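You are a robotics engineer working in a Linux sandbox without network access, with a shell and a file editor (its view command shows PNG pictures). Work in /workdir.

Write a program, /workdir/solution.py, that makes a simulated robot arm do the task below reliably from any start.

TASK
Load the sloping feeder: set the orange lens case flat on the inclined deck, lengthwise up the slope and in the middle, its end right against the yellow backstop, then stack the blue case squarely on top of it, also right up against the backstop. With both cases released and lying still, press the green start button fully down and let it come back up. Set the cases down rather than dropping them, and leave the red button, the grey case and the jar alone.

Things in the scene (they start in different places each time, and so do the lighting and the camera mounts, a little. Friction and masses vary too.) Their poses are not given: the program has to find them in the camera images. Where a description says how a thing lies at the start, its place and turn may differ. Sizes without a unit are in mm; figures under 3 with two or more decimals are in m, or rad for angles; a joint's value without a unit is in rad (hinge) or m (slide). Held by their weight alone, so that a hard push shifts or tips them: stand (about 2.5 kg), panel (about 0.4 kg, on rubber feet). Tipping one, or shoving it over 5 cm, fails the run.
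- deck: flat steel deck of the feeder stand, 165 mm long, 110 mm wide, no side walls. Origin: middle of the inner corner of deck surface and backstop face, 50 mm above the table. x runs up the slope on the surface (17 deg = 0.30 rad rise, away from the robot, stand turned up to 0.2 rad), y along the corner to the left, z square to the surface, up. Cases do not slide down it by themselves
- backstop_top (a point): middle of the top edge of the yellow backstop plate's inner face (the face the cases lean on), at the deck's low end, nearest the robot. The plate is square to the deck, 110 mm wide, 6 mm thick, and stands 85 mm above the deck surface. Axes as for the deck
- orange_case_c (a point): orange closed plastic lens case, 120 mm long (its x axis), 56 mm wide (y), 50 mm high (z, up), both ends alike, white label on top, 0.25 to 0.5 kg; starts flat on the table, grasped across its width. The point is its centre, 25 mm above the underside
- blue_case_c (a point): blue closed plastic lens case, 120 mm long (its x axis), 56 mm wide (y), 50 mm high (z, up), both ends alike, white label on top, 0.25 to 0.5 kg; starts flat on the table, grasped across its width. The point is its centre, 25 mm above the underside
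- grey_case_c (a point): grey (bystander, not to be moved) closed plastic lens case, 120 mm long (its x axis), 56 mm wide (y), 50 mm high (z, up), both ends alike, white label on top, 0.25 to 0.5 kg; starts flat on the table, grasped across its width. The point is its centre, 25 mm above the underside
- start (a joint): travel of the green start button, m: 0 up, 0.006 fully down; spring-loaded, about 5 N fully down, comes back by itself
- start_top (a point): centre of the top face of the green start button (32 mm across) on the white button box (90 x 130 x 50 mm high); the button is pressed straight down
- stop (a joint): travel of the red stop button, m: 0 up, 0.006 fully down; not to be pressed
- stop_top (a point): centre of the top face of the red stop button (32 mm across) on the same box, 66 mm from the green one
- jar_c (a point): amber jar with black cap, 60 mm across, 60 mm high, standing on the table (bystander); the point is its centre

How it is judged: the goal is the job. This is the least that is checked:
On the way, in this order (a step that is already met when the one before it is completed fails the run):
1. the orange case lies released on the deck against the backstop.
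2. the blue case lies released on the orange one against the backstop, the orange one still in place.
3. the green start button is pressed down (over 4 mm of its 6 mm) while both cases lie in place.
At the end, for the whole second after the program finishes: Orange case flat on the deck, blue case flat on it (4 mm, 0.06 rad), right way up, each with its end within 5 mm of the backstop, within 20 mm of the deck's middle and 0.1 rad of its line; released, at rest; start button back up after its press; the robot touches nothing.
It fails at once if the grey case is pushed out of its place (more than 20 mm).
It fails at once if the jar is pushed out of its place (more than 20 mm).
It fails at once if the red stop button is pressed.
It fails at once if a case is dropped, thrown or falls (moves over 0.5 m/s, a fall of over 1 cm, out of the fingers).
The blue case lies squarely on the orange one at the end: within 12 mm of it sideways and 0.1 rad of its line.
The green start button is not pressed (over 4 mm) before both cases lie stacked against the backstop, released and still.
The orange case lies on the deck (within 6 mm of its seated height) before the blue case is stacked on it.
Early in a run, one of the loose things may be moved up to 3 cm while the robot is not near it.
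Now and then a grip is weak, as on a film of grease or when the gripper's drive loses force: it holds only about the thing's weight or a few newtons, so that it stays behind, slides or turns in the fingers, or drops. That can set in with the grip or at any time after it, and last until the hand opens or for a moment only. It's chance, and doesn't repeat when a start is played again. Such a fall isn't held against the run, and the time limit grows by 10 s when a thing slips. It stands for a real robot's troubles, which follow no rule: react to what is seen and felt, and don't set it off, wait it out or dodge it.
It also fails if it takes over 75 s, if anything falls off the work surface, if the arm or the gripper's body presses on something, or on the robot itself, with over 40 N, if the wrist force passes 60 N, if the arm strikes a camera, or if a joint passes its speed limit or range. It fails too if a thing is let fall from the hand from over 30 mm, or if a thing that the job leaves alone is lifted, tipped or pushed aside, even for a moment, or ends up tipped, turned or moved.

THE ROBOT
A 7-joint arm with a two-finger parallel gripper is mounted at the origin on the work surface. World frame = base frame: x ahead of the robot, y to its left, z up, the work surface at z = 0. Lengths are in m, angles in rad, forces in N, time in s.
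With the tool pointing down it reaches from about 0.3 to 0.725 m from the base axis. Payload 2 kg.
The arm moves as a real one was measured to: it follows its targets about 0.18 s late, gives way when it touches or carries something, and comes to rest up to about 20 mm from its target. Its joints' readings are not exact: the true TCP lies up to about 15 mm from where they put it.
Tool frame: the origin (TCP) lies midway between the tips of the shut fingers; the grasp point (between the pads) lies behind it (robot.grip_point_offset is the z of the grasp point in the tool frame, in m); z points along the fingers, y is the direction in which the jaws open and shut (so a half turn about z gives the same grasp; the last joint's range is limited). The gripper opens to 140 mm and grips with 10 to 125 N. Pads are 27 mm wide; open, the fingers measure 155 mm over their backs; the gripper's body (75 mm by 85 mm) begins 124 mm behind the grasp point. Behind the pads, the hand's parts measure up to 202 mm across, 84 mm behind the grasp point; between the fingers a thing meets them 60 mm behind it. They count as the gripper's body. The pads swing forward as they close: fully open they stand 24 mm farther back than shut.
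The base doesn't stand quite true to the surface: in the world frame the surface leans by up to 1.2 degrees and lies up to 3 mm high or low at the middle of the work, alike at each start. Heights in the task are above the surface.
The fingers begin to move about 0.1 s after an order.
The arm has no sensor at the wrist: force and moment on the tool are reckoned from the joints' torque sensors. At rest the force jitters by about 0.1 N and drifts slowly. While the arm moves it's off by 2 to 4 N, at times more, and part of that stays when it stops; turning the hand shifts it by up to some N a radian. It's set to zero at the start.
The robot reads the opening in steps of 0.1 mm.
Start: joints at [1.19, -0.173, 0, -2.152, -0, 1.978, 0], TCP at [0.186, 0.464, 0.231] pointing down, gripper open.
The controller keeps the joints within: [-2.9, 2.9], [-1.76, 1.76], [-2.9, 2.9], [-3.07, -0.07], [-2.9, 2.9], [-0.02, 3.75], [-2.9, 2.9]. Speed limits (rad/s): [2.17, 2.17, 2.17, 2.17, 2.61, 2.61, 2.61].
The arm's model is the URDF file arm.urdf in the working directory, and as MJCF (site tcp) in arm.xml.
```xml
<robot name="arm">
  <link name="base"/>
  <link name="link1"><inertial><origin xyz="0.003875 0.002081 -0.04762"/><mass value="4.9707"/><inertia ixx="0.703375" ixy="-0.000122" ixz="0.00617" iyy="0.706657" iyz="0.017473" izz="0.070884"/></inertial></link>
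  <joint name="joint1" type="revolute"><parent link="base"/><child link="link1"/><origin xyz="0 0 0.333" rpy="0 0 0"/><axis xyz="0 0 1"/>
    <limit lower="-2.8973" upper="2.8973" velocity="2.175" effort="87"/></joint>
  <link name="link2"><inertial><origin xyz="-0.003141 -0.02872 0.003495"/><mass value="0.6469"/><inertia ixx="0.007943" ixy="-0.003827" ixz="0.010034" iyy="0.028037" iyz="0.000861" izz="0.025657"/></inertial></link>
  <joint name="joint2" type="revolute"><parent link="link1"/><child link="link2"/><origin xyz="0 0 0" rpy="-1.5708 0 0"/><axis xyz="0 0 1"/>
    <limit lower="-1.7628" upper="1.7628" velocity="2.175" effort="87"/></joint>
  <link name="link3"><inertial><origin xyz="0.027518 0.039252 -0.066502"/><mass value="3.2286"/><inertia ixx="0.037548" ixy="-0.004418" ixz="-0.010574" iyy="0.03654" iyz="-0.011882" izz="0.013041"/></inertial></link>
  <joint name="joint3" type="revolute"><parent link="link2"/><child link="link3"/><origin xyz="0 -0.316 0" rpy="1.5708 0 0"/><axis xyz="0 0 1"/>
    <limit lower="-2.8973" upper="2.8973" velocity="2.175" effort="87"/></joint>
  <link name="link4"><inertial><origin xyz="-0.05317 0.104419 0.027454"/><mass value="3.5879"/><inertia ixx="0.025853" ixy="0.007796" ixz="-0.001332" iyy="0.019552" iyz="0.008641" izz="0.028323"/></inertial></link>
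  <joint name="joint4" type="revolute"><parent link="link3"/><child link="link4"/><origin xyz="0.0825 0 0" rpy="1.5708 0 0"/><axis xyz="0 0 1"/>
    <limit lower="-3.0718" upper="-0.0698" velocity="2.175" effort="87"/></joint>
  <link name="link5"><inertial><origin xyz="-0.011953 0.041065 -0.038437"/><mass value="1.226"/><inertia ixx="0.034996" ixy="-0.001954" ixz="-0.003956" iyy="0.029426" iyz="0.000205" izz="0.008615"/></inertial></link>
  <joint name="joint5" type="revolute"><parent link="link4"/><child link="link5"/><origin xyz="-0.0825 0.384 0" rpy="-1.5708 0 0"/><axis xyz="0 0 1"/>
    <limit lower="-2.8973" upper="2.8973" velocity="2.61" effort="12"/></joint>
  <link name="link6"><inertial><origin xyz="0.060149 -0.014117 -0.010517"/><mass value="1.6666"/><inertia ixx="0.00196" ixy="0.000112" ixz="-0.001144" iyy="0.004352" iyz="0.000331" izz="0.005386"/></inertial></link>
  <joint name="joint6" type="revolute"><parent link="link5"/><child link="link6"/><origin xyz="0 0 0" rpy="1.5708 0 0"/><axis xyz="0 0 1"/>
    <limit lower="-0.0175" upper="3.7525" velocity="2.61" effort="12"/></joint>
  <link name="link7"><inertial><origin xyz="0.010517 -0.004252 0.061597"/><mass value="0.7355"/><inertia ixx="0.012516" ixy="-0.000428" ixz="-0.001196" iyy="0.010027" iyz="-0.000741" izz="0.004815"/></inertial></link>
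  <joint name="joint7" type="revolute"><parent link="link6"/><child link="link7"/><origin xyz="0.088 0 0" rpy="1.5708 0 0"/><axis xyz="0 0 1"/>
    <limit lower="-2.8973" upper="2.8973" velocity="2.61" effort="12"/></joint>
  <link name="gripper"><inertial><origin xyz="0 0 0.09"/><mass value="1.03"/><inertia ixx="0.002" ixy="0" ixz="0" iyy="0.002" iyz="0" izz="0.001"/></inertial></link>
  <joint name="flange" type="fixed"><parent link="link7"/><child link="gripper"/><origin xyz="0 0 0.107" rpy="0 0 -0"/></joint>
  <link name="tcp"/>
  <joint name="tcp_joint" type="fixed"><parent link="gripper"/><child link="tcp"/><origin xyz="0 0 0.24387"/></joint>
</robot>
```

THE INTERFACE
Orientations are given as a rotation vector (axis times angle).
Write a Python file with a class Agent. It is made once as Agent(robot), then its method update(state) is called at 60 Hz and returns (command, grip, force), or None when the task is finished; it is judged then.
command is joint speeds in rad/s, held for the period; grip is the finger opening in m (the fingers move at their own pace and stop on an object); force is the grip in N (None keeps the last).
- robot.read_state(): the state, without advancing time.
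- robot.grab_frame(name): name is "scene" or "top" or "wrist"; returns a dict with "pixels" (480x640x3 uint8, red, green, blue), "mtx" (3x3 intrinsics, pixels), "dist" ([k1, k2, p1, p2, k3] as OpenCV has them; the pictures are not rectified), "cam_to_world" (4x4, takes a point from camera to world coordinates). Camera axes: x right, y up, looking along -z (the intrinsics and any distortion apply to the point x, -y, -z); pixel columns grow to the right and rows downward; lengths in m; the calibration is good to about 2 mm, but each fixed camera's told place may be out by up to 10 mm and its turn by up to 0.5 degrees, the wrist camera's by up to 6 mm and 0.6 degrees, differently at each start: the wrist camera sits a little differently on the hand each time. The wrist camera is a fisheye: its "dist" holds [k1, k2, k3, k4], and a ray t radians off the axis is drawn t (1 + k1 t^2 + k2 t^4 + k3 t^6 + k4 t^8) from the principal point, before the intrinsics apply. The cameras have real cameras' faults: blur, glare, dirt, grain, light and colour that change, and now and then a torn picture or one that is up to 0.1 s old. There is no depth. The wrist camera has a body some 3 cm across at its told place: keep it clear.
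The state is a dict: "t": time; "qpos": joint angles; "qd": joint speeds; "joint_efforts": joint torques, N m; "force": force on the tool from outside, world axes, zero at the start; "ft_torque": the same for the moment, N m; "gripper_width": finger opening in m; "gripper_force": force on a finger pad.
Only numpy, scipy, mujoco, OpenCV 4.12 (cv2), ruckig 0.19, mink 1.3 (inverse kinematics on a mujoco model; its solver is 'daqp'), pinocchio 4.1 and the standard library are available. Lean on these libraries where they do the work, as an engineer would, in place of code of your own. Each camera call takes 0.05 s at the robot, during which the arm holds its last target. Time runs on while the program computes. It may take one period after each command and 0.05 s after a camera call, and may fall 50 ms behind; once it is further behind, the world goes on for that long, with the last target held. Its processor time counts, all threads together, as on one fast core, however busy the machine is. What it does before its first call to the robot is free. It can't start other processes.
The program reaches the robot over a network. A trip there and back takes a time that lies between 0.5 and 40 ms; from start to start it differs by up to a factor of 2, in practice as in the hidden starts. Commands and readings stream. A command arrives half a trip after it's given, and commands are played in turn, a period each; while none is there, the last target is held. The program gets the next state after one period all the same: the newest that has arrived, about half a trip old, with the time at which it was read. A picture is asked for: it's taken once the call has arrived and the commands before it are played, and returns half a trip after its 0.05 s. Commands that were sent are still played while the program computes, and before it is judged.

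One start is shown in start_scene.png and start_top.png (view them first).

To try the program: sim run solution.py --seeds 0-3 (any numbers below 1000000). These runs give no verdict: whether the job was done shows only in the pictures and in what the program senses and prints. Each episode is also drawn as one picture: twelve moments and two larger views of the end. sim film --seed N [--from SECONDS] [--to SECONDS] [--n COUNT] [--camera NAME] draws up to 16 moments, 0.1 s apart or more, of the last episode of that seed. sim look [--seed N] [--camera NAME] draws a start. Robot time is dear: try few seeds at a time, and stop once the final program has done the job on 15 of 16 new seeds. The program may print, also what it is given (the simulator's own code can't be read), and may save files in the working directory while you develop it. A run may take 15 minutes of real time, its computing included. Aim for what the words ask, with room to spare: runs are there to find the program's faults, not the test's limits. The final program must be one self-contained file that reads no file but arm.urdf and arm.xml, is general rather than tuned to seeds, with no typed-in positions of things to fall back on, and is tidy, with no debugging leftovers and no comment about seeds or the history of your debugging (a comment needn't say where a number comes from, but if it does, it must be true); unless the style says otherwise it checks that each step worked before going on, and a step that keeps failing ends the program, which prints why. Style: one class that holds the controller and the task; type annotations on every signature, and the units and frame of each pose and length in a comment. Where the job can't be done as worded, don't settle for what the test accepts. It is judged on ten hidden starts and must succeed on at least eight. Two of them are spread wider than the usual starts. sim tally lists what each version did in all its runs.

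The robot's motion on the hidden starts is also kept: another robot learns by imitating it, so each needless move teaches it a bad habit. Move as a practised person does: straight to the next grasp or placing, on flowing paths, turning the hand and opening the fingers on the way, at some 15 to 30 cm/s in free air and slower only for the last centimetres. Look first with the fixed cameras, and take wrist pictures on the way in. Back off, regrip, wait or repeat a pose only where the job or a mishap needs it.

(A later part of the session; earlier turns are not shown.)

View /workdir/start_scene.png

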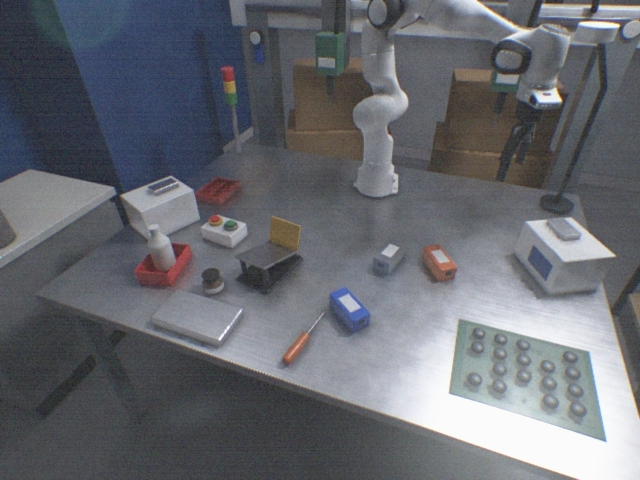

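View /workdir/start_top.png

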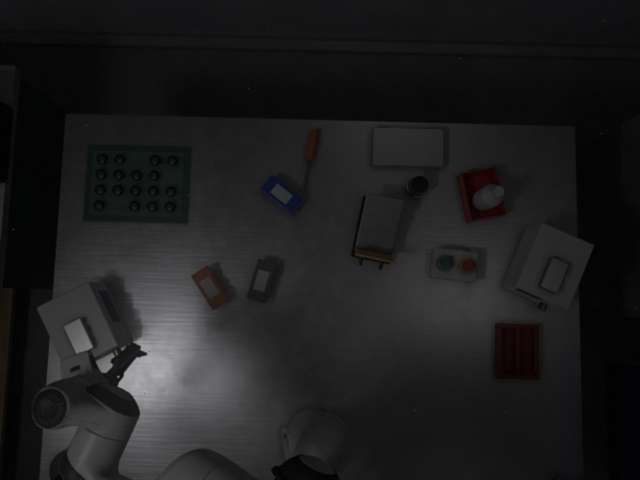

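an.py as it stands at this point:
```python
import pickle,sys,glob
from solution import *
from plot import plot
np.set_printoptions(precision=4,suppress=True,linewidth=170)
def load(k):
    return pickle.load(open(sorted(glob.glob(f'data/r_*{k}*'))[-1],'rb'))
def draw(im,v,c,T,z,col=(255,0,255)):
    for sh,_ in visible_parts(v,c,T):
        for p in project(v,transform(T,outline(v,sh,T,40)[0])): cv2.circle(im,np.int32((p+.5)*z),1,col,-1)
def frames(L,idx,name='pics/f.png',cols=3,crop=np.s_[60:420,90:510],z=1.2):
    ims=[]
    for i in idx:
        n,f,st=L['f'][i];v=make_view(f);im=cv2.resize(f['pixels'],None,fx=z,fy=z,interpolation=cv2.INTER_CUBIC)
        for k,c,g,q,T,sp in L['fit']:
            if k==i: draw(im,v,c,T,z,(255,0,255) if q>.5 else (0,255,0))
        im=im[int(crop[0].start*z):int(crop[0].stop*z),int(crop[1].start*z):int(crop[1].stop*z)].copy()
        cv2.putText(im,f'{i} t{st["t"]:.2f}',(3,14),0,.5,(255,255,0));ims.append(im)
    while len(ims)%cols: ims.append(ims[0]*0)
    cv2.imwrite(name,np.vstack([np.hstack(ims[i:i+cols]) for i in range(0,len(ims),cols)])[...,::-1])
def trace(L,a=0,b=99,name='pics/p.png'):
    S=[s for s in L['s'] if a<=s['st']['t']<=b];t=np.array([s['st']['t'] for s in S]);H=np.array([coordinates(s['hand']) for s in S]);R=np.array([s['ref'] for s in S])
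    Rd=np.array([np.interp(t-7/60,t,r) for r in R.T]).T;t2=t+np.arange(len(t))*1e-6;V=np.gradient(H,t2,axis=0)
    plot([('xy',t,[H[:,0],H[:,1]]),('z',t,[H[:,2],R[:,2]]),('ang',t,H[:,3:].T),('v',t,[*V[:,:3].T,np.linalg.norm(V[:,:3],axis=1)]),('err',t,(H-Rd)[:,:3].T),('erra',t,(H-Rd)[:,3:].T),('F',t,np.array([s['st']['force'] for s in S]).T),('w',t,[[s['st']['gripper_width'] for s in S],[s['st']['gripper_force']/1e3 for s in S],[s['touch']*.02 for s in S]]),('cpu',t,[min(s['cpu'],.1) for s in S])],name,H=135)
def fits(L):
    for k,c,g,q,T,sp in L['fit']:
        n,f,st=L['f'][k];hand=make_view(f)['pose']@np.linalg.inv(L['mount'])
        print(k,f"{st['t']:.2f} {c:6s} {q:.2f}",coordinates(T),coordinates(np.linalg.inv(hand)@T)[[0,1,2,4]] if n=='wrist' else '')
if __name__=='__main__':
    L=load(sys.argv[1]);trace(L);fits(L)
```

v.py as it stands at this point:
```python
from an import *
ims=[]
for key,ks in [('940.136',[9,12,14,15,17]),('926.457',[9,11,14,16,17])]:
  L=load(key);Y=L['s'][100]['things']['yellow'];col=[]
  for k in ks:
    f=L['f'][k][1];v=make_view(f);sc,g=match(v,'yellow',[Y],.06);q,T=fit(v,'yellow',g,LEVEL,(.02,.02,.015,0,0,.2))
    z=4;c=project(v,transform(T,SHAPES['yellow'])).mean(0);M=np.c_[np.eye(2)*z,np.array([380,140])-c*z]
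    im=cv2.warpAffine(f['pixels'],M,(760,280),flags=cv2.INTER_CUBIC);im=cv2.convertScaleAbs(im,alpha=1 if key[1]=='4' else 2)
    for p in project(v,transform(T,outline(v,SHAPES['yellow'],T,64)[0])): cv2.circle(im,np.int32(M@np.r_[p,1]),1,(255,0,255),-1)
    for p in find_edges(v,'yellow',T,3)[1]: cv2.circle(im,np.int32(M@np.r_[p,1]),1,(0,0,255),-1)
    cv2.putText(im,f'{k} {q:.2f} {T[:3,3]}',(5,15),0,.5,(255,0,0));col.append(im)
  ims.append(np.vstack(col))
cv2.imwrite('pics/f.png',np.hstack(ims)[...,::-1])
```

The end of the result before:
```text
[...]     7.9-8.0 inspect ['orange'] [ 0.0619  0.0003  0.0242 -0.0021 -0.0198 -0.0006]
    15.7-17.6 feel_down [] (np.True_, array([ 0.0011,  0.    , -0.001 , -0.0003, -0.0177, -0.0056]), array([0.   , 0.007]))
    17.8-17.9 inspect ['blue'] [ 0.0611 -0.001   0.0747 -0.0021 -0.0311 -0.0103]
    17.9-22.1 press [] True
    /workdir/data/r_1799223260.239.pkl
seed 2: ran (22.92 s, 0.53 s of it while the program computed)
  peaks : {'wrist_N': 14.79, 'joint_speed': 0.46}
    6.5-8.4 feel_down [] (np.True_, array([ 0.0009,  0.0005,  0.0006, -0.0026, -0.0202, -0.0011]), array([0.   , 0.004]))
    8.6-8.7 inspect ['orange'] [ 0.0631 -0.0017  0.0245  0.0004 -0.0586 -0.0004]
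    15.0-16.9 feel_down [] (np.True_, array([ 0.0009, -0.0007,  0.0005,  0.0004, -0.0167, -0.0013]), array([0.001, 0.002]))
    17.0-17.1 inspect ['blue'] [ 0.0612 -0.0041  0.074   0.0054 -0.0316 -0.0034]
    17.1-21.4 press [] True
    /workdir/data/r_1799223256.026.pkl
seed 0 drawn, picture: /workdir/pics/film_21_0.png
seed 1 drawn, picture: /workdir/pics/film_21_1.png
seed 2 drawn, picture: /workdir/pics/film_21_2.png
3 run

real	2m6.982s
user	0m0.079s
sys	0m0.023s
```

```bash
cd /workdir; rm data/r_1799223303*; python - <<'E'
s=open('devtail.txt').read()
s=s.replace("pickle.dump(_LOG, open(name, 'wb'))","_LOG['f'] = [(n, dict(f, pixels=cv2.imencode('.jpg', f['pixels'], [1, 97, cv2.IMWRITE_JPEG_SAMPLING_FACTOR, cv2.IMWRITE_JPEG_SAMPLING_FACTOR_444])[1]), x) for n, f, x in _LOG['f']]\n            pickle.dump(_LOG, open(name, 'wb'))")
open('devtail.txt','w').write(s)
s=open('an.py').read()
s=s.replace("    return pickle.load(open(sorted(glob.glob(f'data/r_*{k}*'))[-1],'rb'))","""    L=pickle.load(open(sorted(glob.glob(f'data/r_*{k}*'))[-1],'rb'))
    for n,f,_ in L['f']:
        if f['pixels'].ndim<3: f['pixels']=cv2.imdecode(f['pixels'],1)
    return L""")
open('an.py','w').write(s)
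E
python an.py 260.239
```

View /workdir/pics/p.png

View /workdir/pics/film_21_1.png

```text
1 0.13 orange 1.00 [0.4691 0.0777 0.025  1.9354 0.     0.    ] 
1 0.13 orange 0.98 [0.4815 0.071  0.025  1.9155 0.     0.    ] 
1 0.13 blue   0.94 [0.4349 0.4276 0.025  1.3608 0.     0.    ] 
1 0.13 blue   0.79 [0.4461 0.4186 0.025  1.368  0.     0.    ] 
1 0.13 yellow 1.00 [ 0.5182 -0.1505  0.05    0.2008 -0.2967  0.    ] 
1 0.13 yellow 0.94 [ 0.5312 -0.1562  0.05    0.1336 -0.2967  0.    ] 
1 0.13 green  0.42 [ 0.4735 -0.3157  0.066   0.      0.      0.    ] 
1 0.13 green  1.00 [ 0.4891 -0.3196  0.0709  0.      0.      0.    ] 
3 1.89 orange 0.91 [0.4778 0.0689 0.0294 1.9729 0.     0.    ] [-0.1747 -0.1193 -0.1161 -0.0014]
4 2.14 orange 0.81 [0.4739 0.0695 0.0328 1.9871 0.     0.    ] [-0.1248 -0.0681 -0.0945 -0.001 ]
5 2.40 orange 0.65 [0.4733 0.0672 0.0297 1.9763 0.     0.    ] [-0.0683 -0.0288 -0.0801 -0.0013]
6 2.65 orange 0.96 [0.4716 0.066  0.0286 1.9659 0.     0.    ] [-0.0176 -0.0037 -0.0646 -0.0017]
7 2.90 orange 0.99 [0.4705 0.0677 0.0253 1.9614 0.     0.    ] [-0.0029  0.004  -0.035   0.    ]
8 3.45 orange 0.74 [ 0.4734  0.0721  0.0236  1.9677 -0.039  -0.0043] [ 0.0032 -0.0022  0.0036 -0.0377]
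9 3.70 orange 0.77 [ 0.4731  0.0721  0.0239  1.9669 -0.0394 -0.0047] [ 0.0033 -0.0021  0.0036 -0.0382]
10 3.95 orange 0.74 [ 0.4733  0.0719  0.0501  1.9668 -0.0359 -0.0001] [ 0.0031 -0.0021  0.0039 -0.0336]
11 4.20 orange 0.74 [ 0.4799  0.0622  0.1022  1.9279 -0.0382  0.0005] [ 0.0027 -0.002   0.0043 -0.023 ]
12 4.45 orange 0.76 [ 0.4931  0.0287  0.1524  1.7379 -0.069  -0.0015] [ 0.0023 -0.0019  0.0048 -0.0137]
13 4.70 orange 0.82 [ 0.5052  0.0004  0.1922  1.4433 -0.106   0.0003] [ 0.0019 -0.0017  0.0055 -0.0128]
13 4.70 yellow 0.72 [ 0.5208 -0.1674  0.0567  0.1638 -0.2967  0.    ] [-0.1743 -0.0385 -0.1142 -0.269 ]
14 4.95 orange 0.76 [ 0.5131 -0.0267  0.2006  1.1849 -0.1307  0.008 ] [ 0.0015 -0.0017  0.006  -0.0051]
14 4.95 yellow 0.61 [ 0.5234 -0.1663  0.0548  0.1924 -0.2967  0.    ] [-0.1412 -0.0648 -0.1224 -0.2331]
15 5.21 orange 0.82 [ 0.5318 -0.0661  0.2002  0.8365 -0.176   0.0024] [ 0.0016 -0.0015  0.0056 -0.0042]
15 5.21 yellow 0.61 [ 0.5211 -0.169   0.0555  0.1829 -0.2967  0.    ] [-0.1054 -0.0628 -0.1226 -0.1604]
16 5.46 orange 0.81 [ 0.5472 -0.1016  0.2008  0.5294 -0.2136  0.0006] [ 0.0012 -0.0015  0.0061  0.0022]
16 5.46 yellow 0.80 [ 0.5211 -0.1701  0.0544  0.1909 -0.2967  0.    ] [-0.0859 -0.0475 -0.1246 -0.0928]
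17 5.71 orange 0.83 [ 0.5617 -0.1343  0.201   0.2755 -0.2643  0.0002] [ 0.0016 -0.0017  0.0055 -0.005 ]
17 5.71 yellow 0.98 [ 0.5209 -0.1709  0.0542  0.1924 -0.2967  0.    ] [-0.0836 -0.0258 -0.1238 -0.0383]
18 5.96 orange 0.82 [ 0.5657 -0.1489  0.1815  0.19   -0.271  -0.0013] [ 0.0011 -0.0017  0.0059  0.0027]
18 5.96 yellow 0.94 [ 0.5203 -0.1705  0.0545  0.1933 -0.2967  0.    ] [-0.08   -0.0142 -0.1032 -0.0231]
19 6.21 orange 0.79 [ 0.5659 -0.1576  0.137   0.1957 -0.2495  0.0015] [-0.     -0.0014  0.0076  0.0304]
19 6.21 yellow 0.98 [ 0.5203 -0.1694  0.0536  0.1962 -0.2967  0.    ] [-0.0683 -0.0042 -0.0596 -0.0169]
20 7.99 yellow 0.72 [ 0.5198 -0.1682  0.0542  0.1963 -0.2967  0.    ] [-0.0622 -0.0013 -0.0153  0.0453]
20 7.99 orange 0.67 [ 0.5708 -0.1577  0.0954  0.1942 -0.3165  0.    ] [ 0.0007 -0.001   0.0061  0.0254]
21 10.07 blue   0.58 [0.4402 0.4093 0.0336 1.4054 0.     0.    ] [ 0.1118  0.1444 -0.1069  0.1078]
22 10.32 blue   0.35 [0.4422 0.4132 0.033  1.3998 0.     0.    ] [ 0.0862  0.0853 -0.0907  0.0819]
23 10.57 blue   0.53 [0.4438 0.4168 0.0311 1.3624 0.     0.    ] [ 0.0497  0.0369 -0.0768  0.0493]
24 10.82 blue   0.88 [0.4437 0.4209 0.0282 1.3719 0.     0.    ] [ 0.0178  0.008  -0.067   0.0181]
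25 11.08 blue   0.89 [0.4436 0.4218 0.0272 1.371  0.     0.    ] [ 0.0108  0.0014 -0.0633  0.0051]
26 11.33 blue   0.95 [0.443  0.422  0.0278 1.3705 0.     0.    ] [ 0.009  -0.0003 -0.0378 -0.0035]
27 11.58 blue   0.80 [0.4421 0.4226 0.028  1.3678 0.     0.    ] [ 0.0051  0.0032 -0.0023 -0.0008]
28 12.00 blue   0.78 [ 0.4447  0.4231  0.028   1.3716 -0.0327 -0.0025] [ 0.0019 -0.0017  0.0077 -0.032 ]
29 12.25 blue   0.81 [ 0.4457  0.4243  0.0279  1.3718 -0.0372 -0.0038] [ 0.002  -0.0017  0.0075 -0.0349]
30 12.50 blue   0.80 [ 0.4471  0.4245  0.0492  1.3707 -0.0288 -0.0017] [ 0.0019 -0.0017  0.0076 -0.0302]
31 12.75 blue   0.79 [ 0.4571  0.4126  0.1038  1.3223 -0.0465 -0.0001] [ 0.0019 -0.0018  0.0074 -0.0276]
32 13.00 blue   0.85 [ 0.4674  0.3597  0.1581  1.2056 -0.0666 -0.0015] [ 0.0016 -0.0017  0.008  -0.0211]
33 13.25 blue   0.86 [ 0.4721  0.2946  0.1919  1.0892 -0.0804  0.0023] [ 0.0016 -0.0017  0.008  -0.0175]
34 13.50 blue   0.86 [ 0.4815  0.2255  0.1967  0.9633 -0.1019  0.0064] [ 0.0016 -0.0017  0.0082 -0.02  ]
35 13.76 blue   0.85 [ 0.4944  0.1601  0.2     0.8391 -0.1383  0.0037] [ 0.0016 -0.0017  0.008  -0.0206]
36 14.01 blue   0.85 [ 0.5063  0.0946  0.2011  0.7147 -0.1684  0.0034] [ 0.0016 -0.0016  0.0082 -0.0203]
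37 14.26 blue   0.83 [ 0.5182  0.0245  0.2009  0.5887 -0.1965  0.0027] [ 0.0016 -0.0017  0.0081 -0.0204]
38 14.51 blue   0.90 [ 0.5276 -0.0378  0.2013  0.4685 -0.2281  0.0027] [ 0.0017 -0.0016  0.0079 -0.0232]
38 14.51 yellow 0.80 [ 0.521  -0.1704  0.0608  0.1768 -0.2967  0.    ] [-0.0913 -0.1173 -0.1161 -0.1009]
39 14.76 blue   0.82 [ 0.54   -0.1038  0.2017  0.3449 -0.2546  0.0019] [ 0.0018 -0.0017  0.0075 -0.0221]
39 14.76 yellow 1.00 [ 0.5164 -0.1666  0.0713  0.1889 -0.2967  0.    ] [-0.0705 -0.0531 -0.1093 -0.0672]
40 15.01 blue   0.84 [ 0.5532 -0.1513  0.2028  0.2197 -0.2823 -0.001 ] [ 0.0018 -0.0018  0.0074 -0.0229]
40 15.01 yellow 1.00 [ 0.5202 -0.1711  0.0555  0.1957 -0.2967  0.    ] [-0.0712 -0.0138 -0.1256 -0.0374]
41 15.26 blue   0.88 [ 0.5557 -0.1586  0.2044  0.1862 -0.2914 -0.0022] [ 0.0018 -0.0018  0.0075 -0.0232]
41 15.26 yellow 1.00 [ 0.5202 -0.1714  0.0549  0.1941 -0.2967  0.    ] [-0.0737 -0.0075 -0.1268 -0.0284]
42 15.51 blue   0.83 [ 0.5557 -0.1591  0.1867  0.184  -0.2942  0.0012] [ 0.0018 -0.0018  0.0076 -0.0249]
42 15.51 yellow 1.00 [ 0.5202 -0.1709  0.0543  0.1937 -0.2967 -0.    ] [-0.0691 -0.0071 -0.1102 -0.0274]
43 17.86 yellow 0.92 [ 0.5197 -0.1694  0.0538  0.1988 -0.2967 -0.    ] [-0.0585 -0.0002 -0.0677 -0.0071]
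43 17.86 blue   0.95 [ 0.5557 -0.1632  0.1432  0.1966 -0.3278 -0.0097] [ 0.0021 -0.0012  0.0075 -0.0382]
44 18.48 green  0.84 [ 0.4881 -0.3497  0.0714  0.      0.      0.    ] [-0.1178 -0.1604 -0.1041  0.2498]
45 18.73 green  0.98 [ 0.4863 -0.3498  0.0719  0.      0.      0.    ] [-0.081  -0.1109 -0.1273  0.1555]
46 18.98 green  0.92 [ 0.485  -0.3497  0.0725  0.      0.      0.    ] [-0.049  -0.0536 -0.1353  0.0888]
47 19.23 green  1.00 [ 0.4838 -0.3478  0.0719  0.      0.      0.    ] [-0.0234 -0.0077 -0.1289  0.0395]
48 19.48 green  1.00 [ 0.4836 -0.3466  0.072   0.      0.      0.    ] [-0.0105  0.0045 -0.0864  0.0225]
49 19.73 green  0.89 [ 0.4842 -0.3454  0.072   0.      0.      0.    ] [-0.0067  0.0041 -0.0395  0.0146]
```

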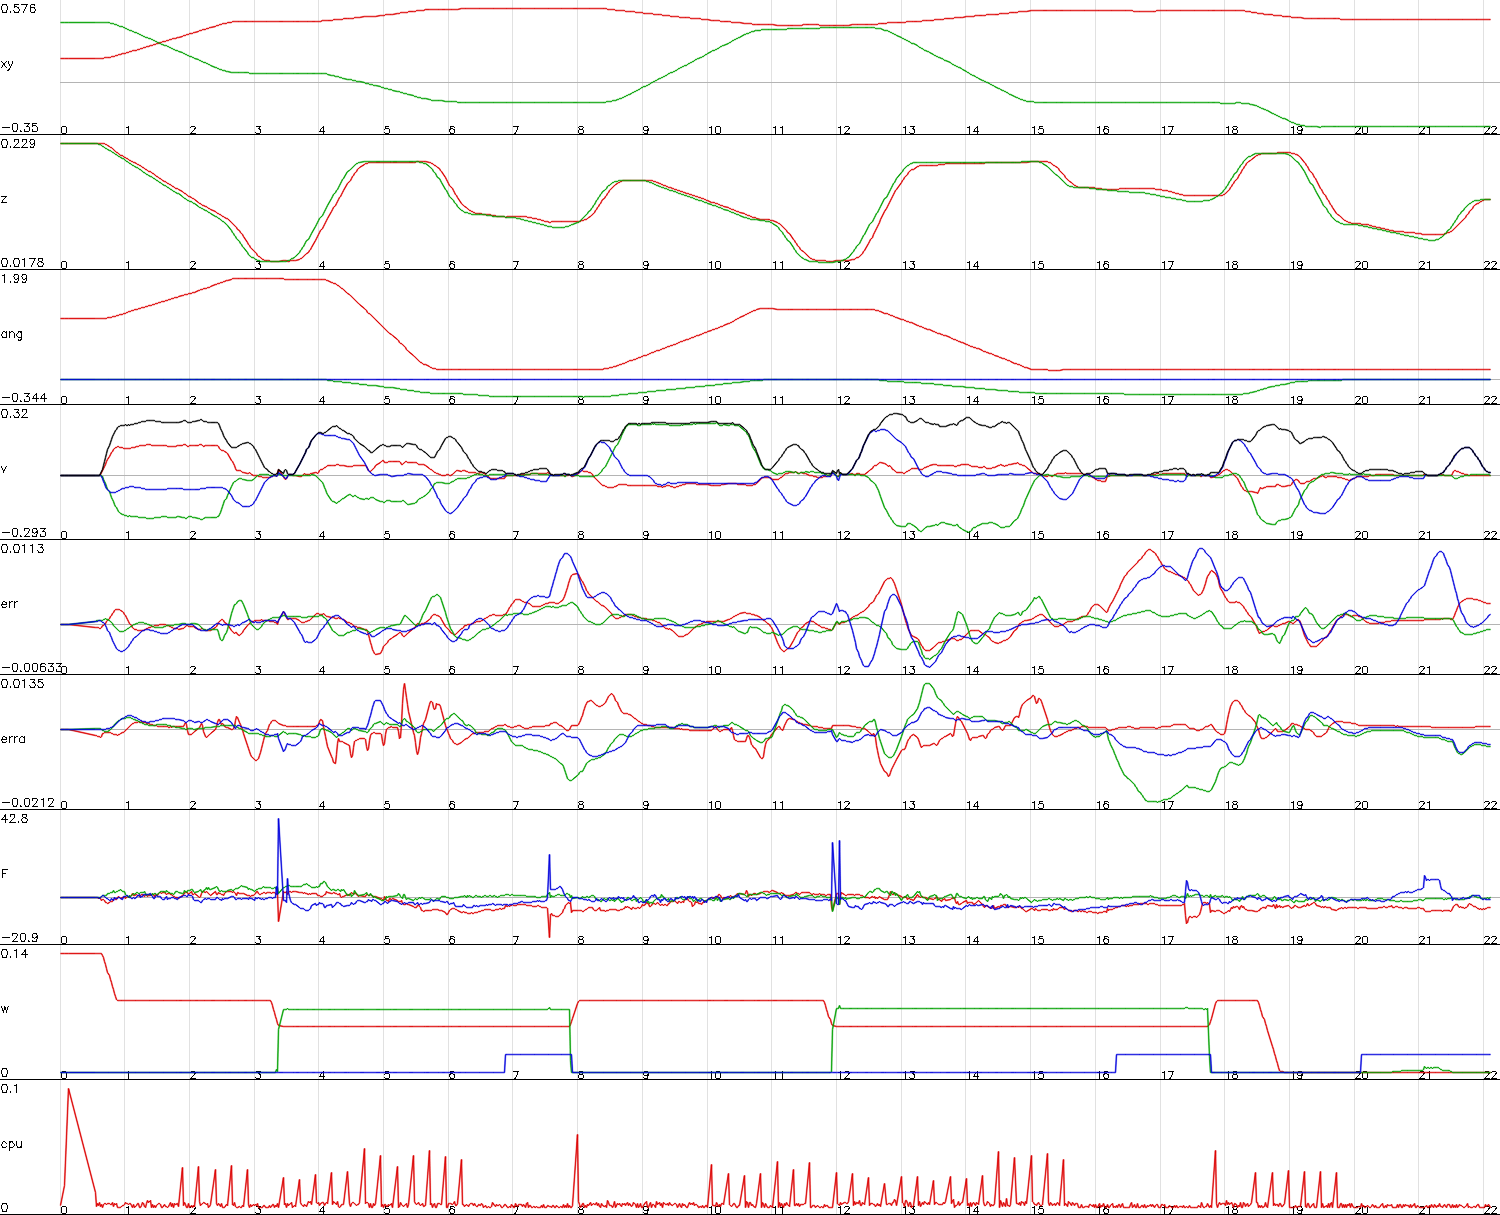

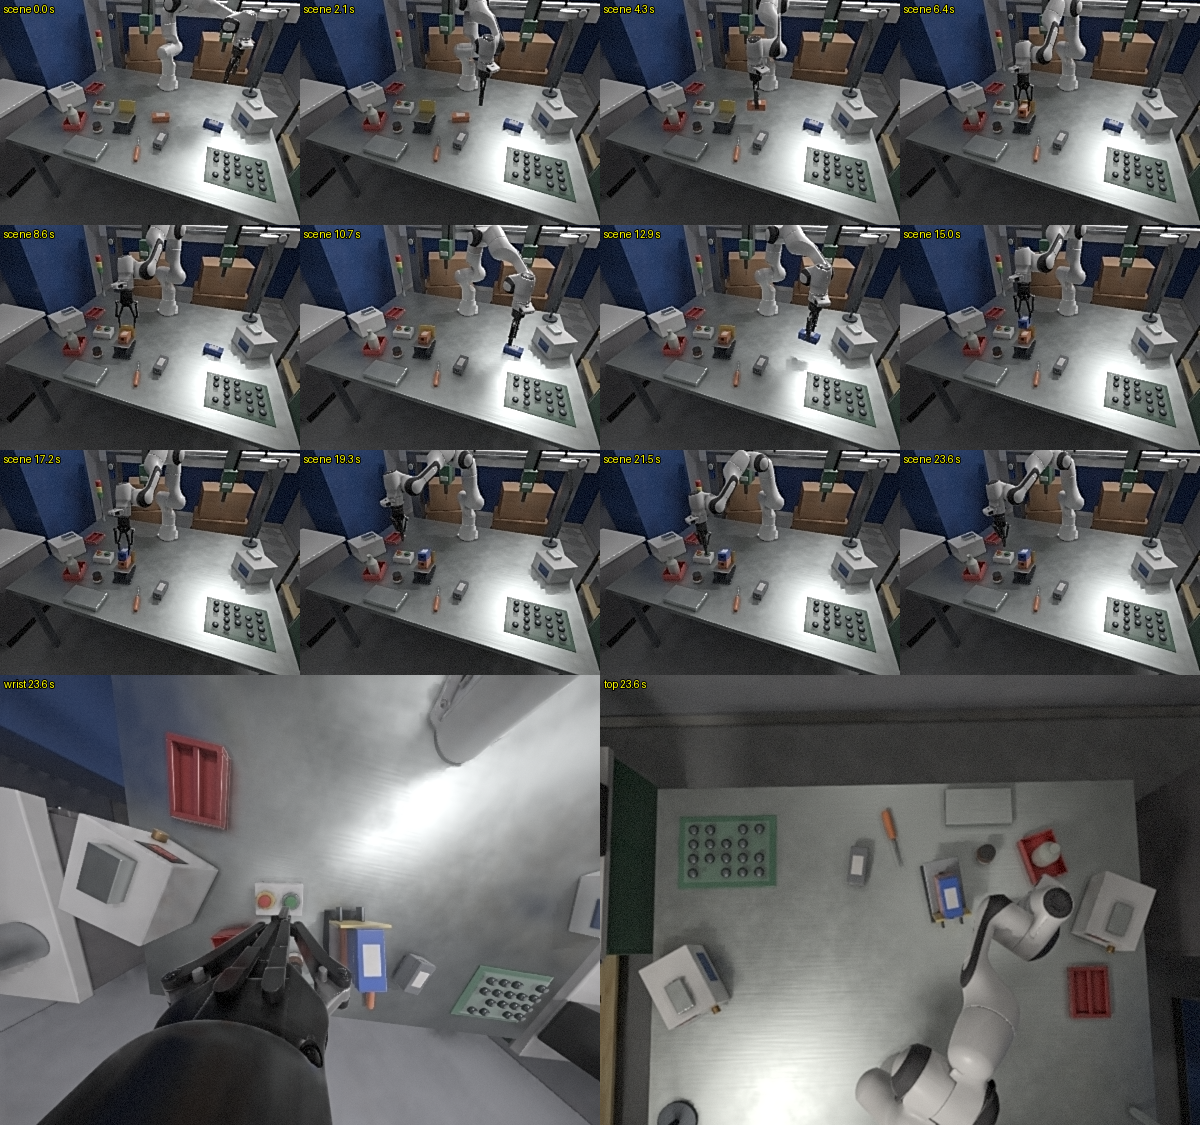

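```bash
cd /workdir; cat > v.py <<'E'
from an import *
ims=[]
for key,ks in [('260.239',[8,14,19,20,28,42,43]),('256.026',None)]:
  L=load(key);col=[]
  F=[(k,c,T) for k,c,g,q,T,sp in L['fit'] if c in CASES and sp[4]>0]
  if ks is None: o=[f[0] for f in F if f[1]=='orange'];b=[f[0] for f in F if f[1]=='blue'];ks=[o[0],o[5],o[-2],o[-1],b[0],b[-2],b[-1]]
  for k in ks:
    _,cl,T=[f for f in F if f[0]==k][-1]
    f=L['f'][k][1];v=make_view(f)
    z=4;c=project(v,transform(T,CASE_SHAPE)).mean(0);M=np.c_[np.eye(2)*z,np.array([190,340])-c*z]
    im=cv2.warpAffine(f['pixels'],M,(380,660),flags=cv2.INTER_CUBIC);im=cv2.convertScaleAbs(im,alpha=1 if key[1]=='5' else 1.5)
    for sh,_ in visible_parts(v,cl,T):
      for p in project(v,transform(T,outline(v,sh,T,64)[0])): cv2.circle(im,np.int32(M@np.r_[p,1]),1,(255,0,255),-1)
    for p in find_edges(v,cl,T,3)[1]: cv2.circle(im,np.int32(M@np.r_[p,1]),1,(0,255,0),-1)
    cv2.putText(im,f'{k}',(5,15),0,.5,(255,0,0));col.append(im)
  ims.append(np.hstack([col[i] for i in (0,2,3,6)]))
cv2.imwrite('pics/f.png',np.vstack(ims)[...,::-1])
rows=[]
for key in ['260.239','256.026']:
  L=load(key);S=L['s'];tc=np.array([s['touch'] for s in S]);st=np.flatnonzero(np.diff(tc*1)==1)
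  for i in st:
    Q=S[i-50:i+110];D=S[i]['things']['yellow'] if i!=st[-1] else np.eye(4);t=[s['st']['t'] for s in Q]
    P=np.array([(s['hand'][:3,3]-S[i]['hand'][:3,3])@D[:3,:3] for s in Q]);Fo=np.array([(s['st']['force']-S[i-15]['st']['force'])@D[:3,:3] for s in Q])
    rows+=[('p',t,np.clip(P.T,-.03,.02)),('F',t,list(np.clip(Fo.T,-5,14))+[[s['touch']*1. for s in Q],[s['st']['gripper_force']/10 for s in Q]])]
plot(rows,'pics/p.png',H=125)
E
python v.py
```

View /workdir/pics/f.png

View /workdir/pics/p.png

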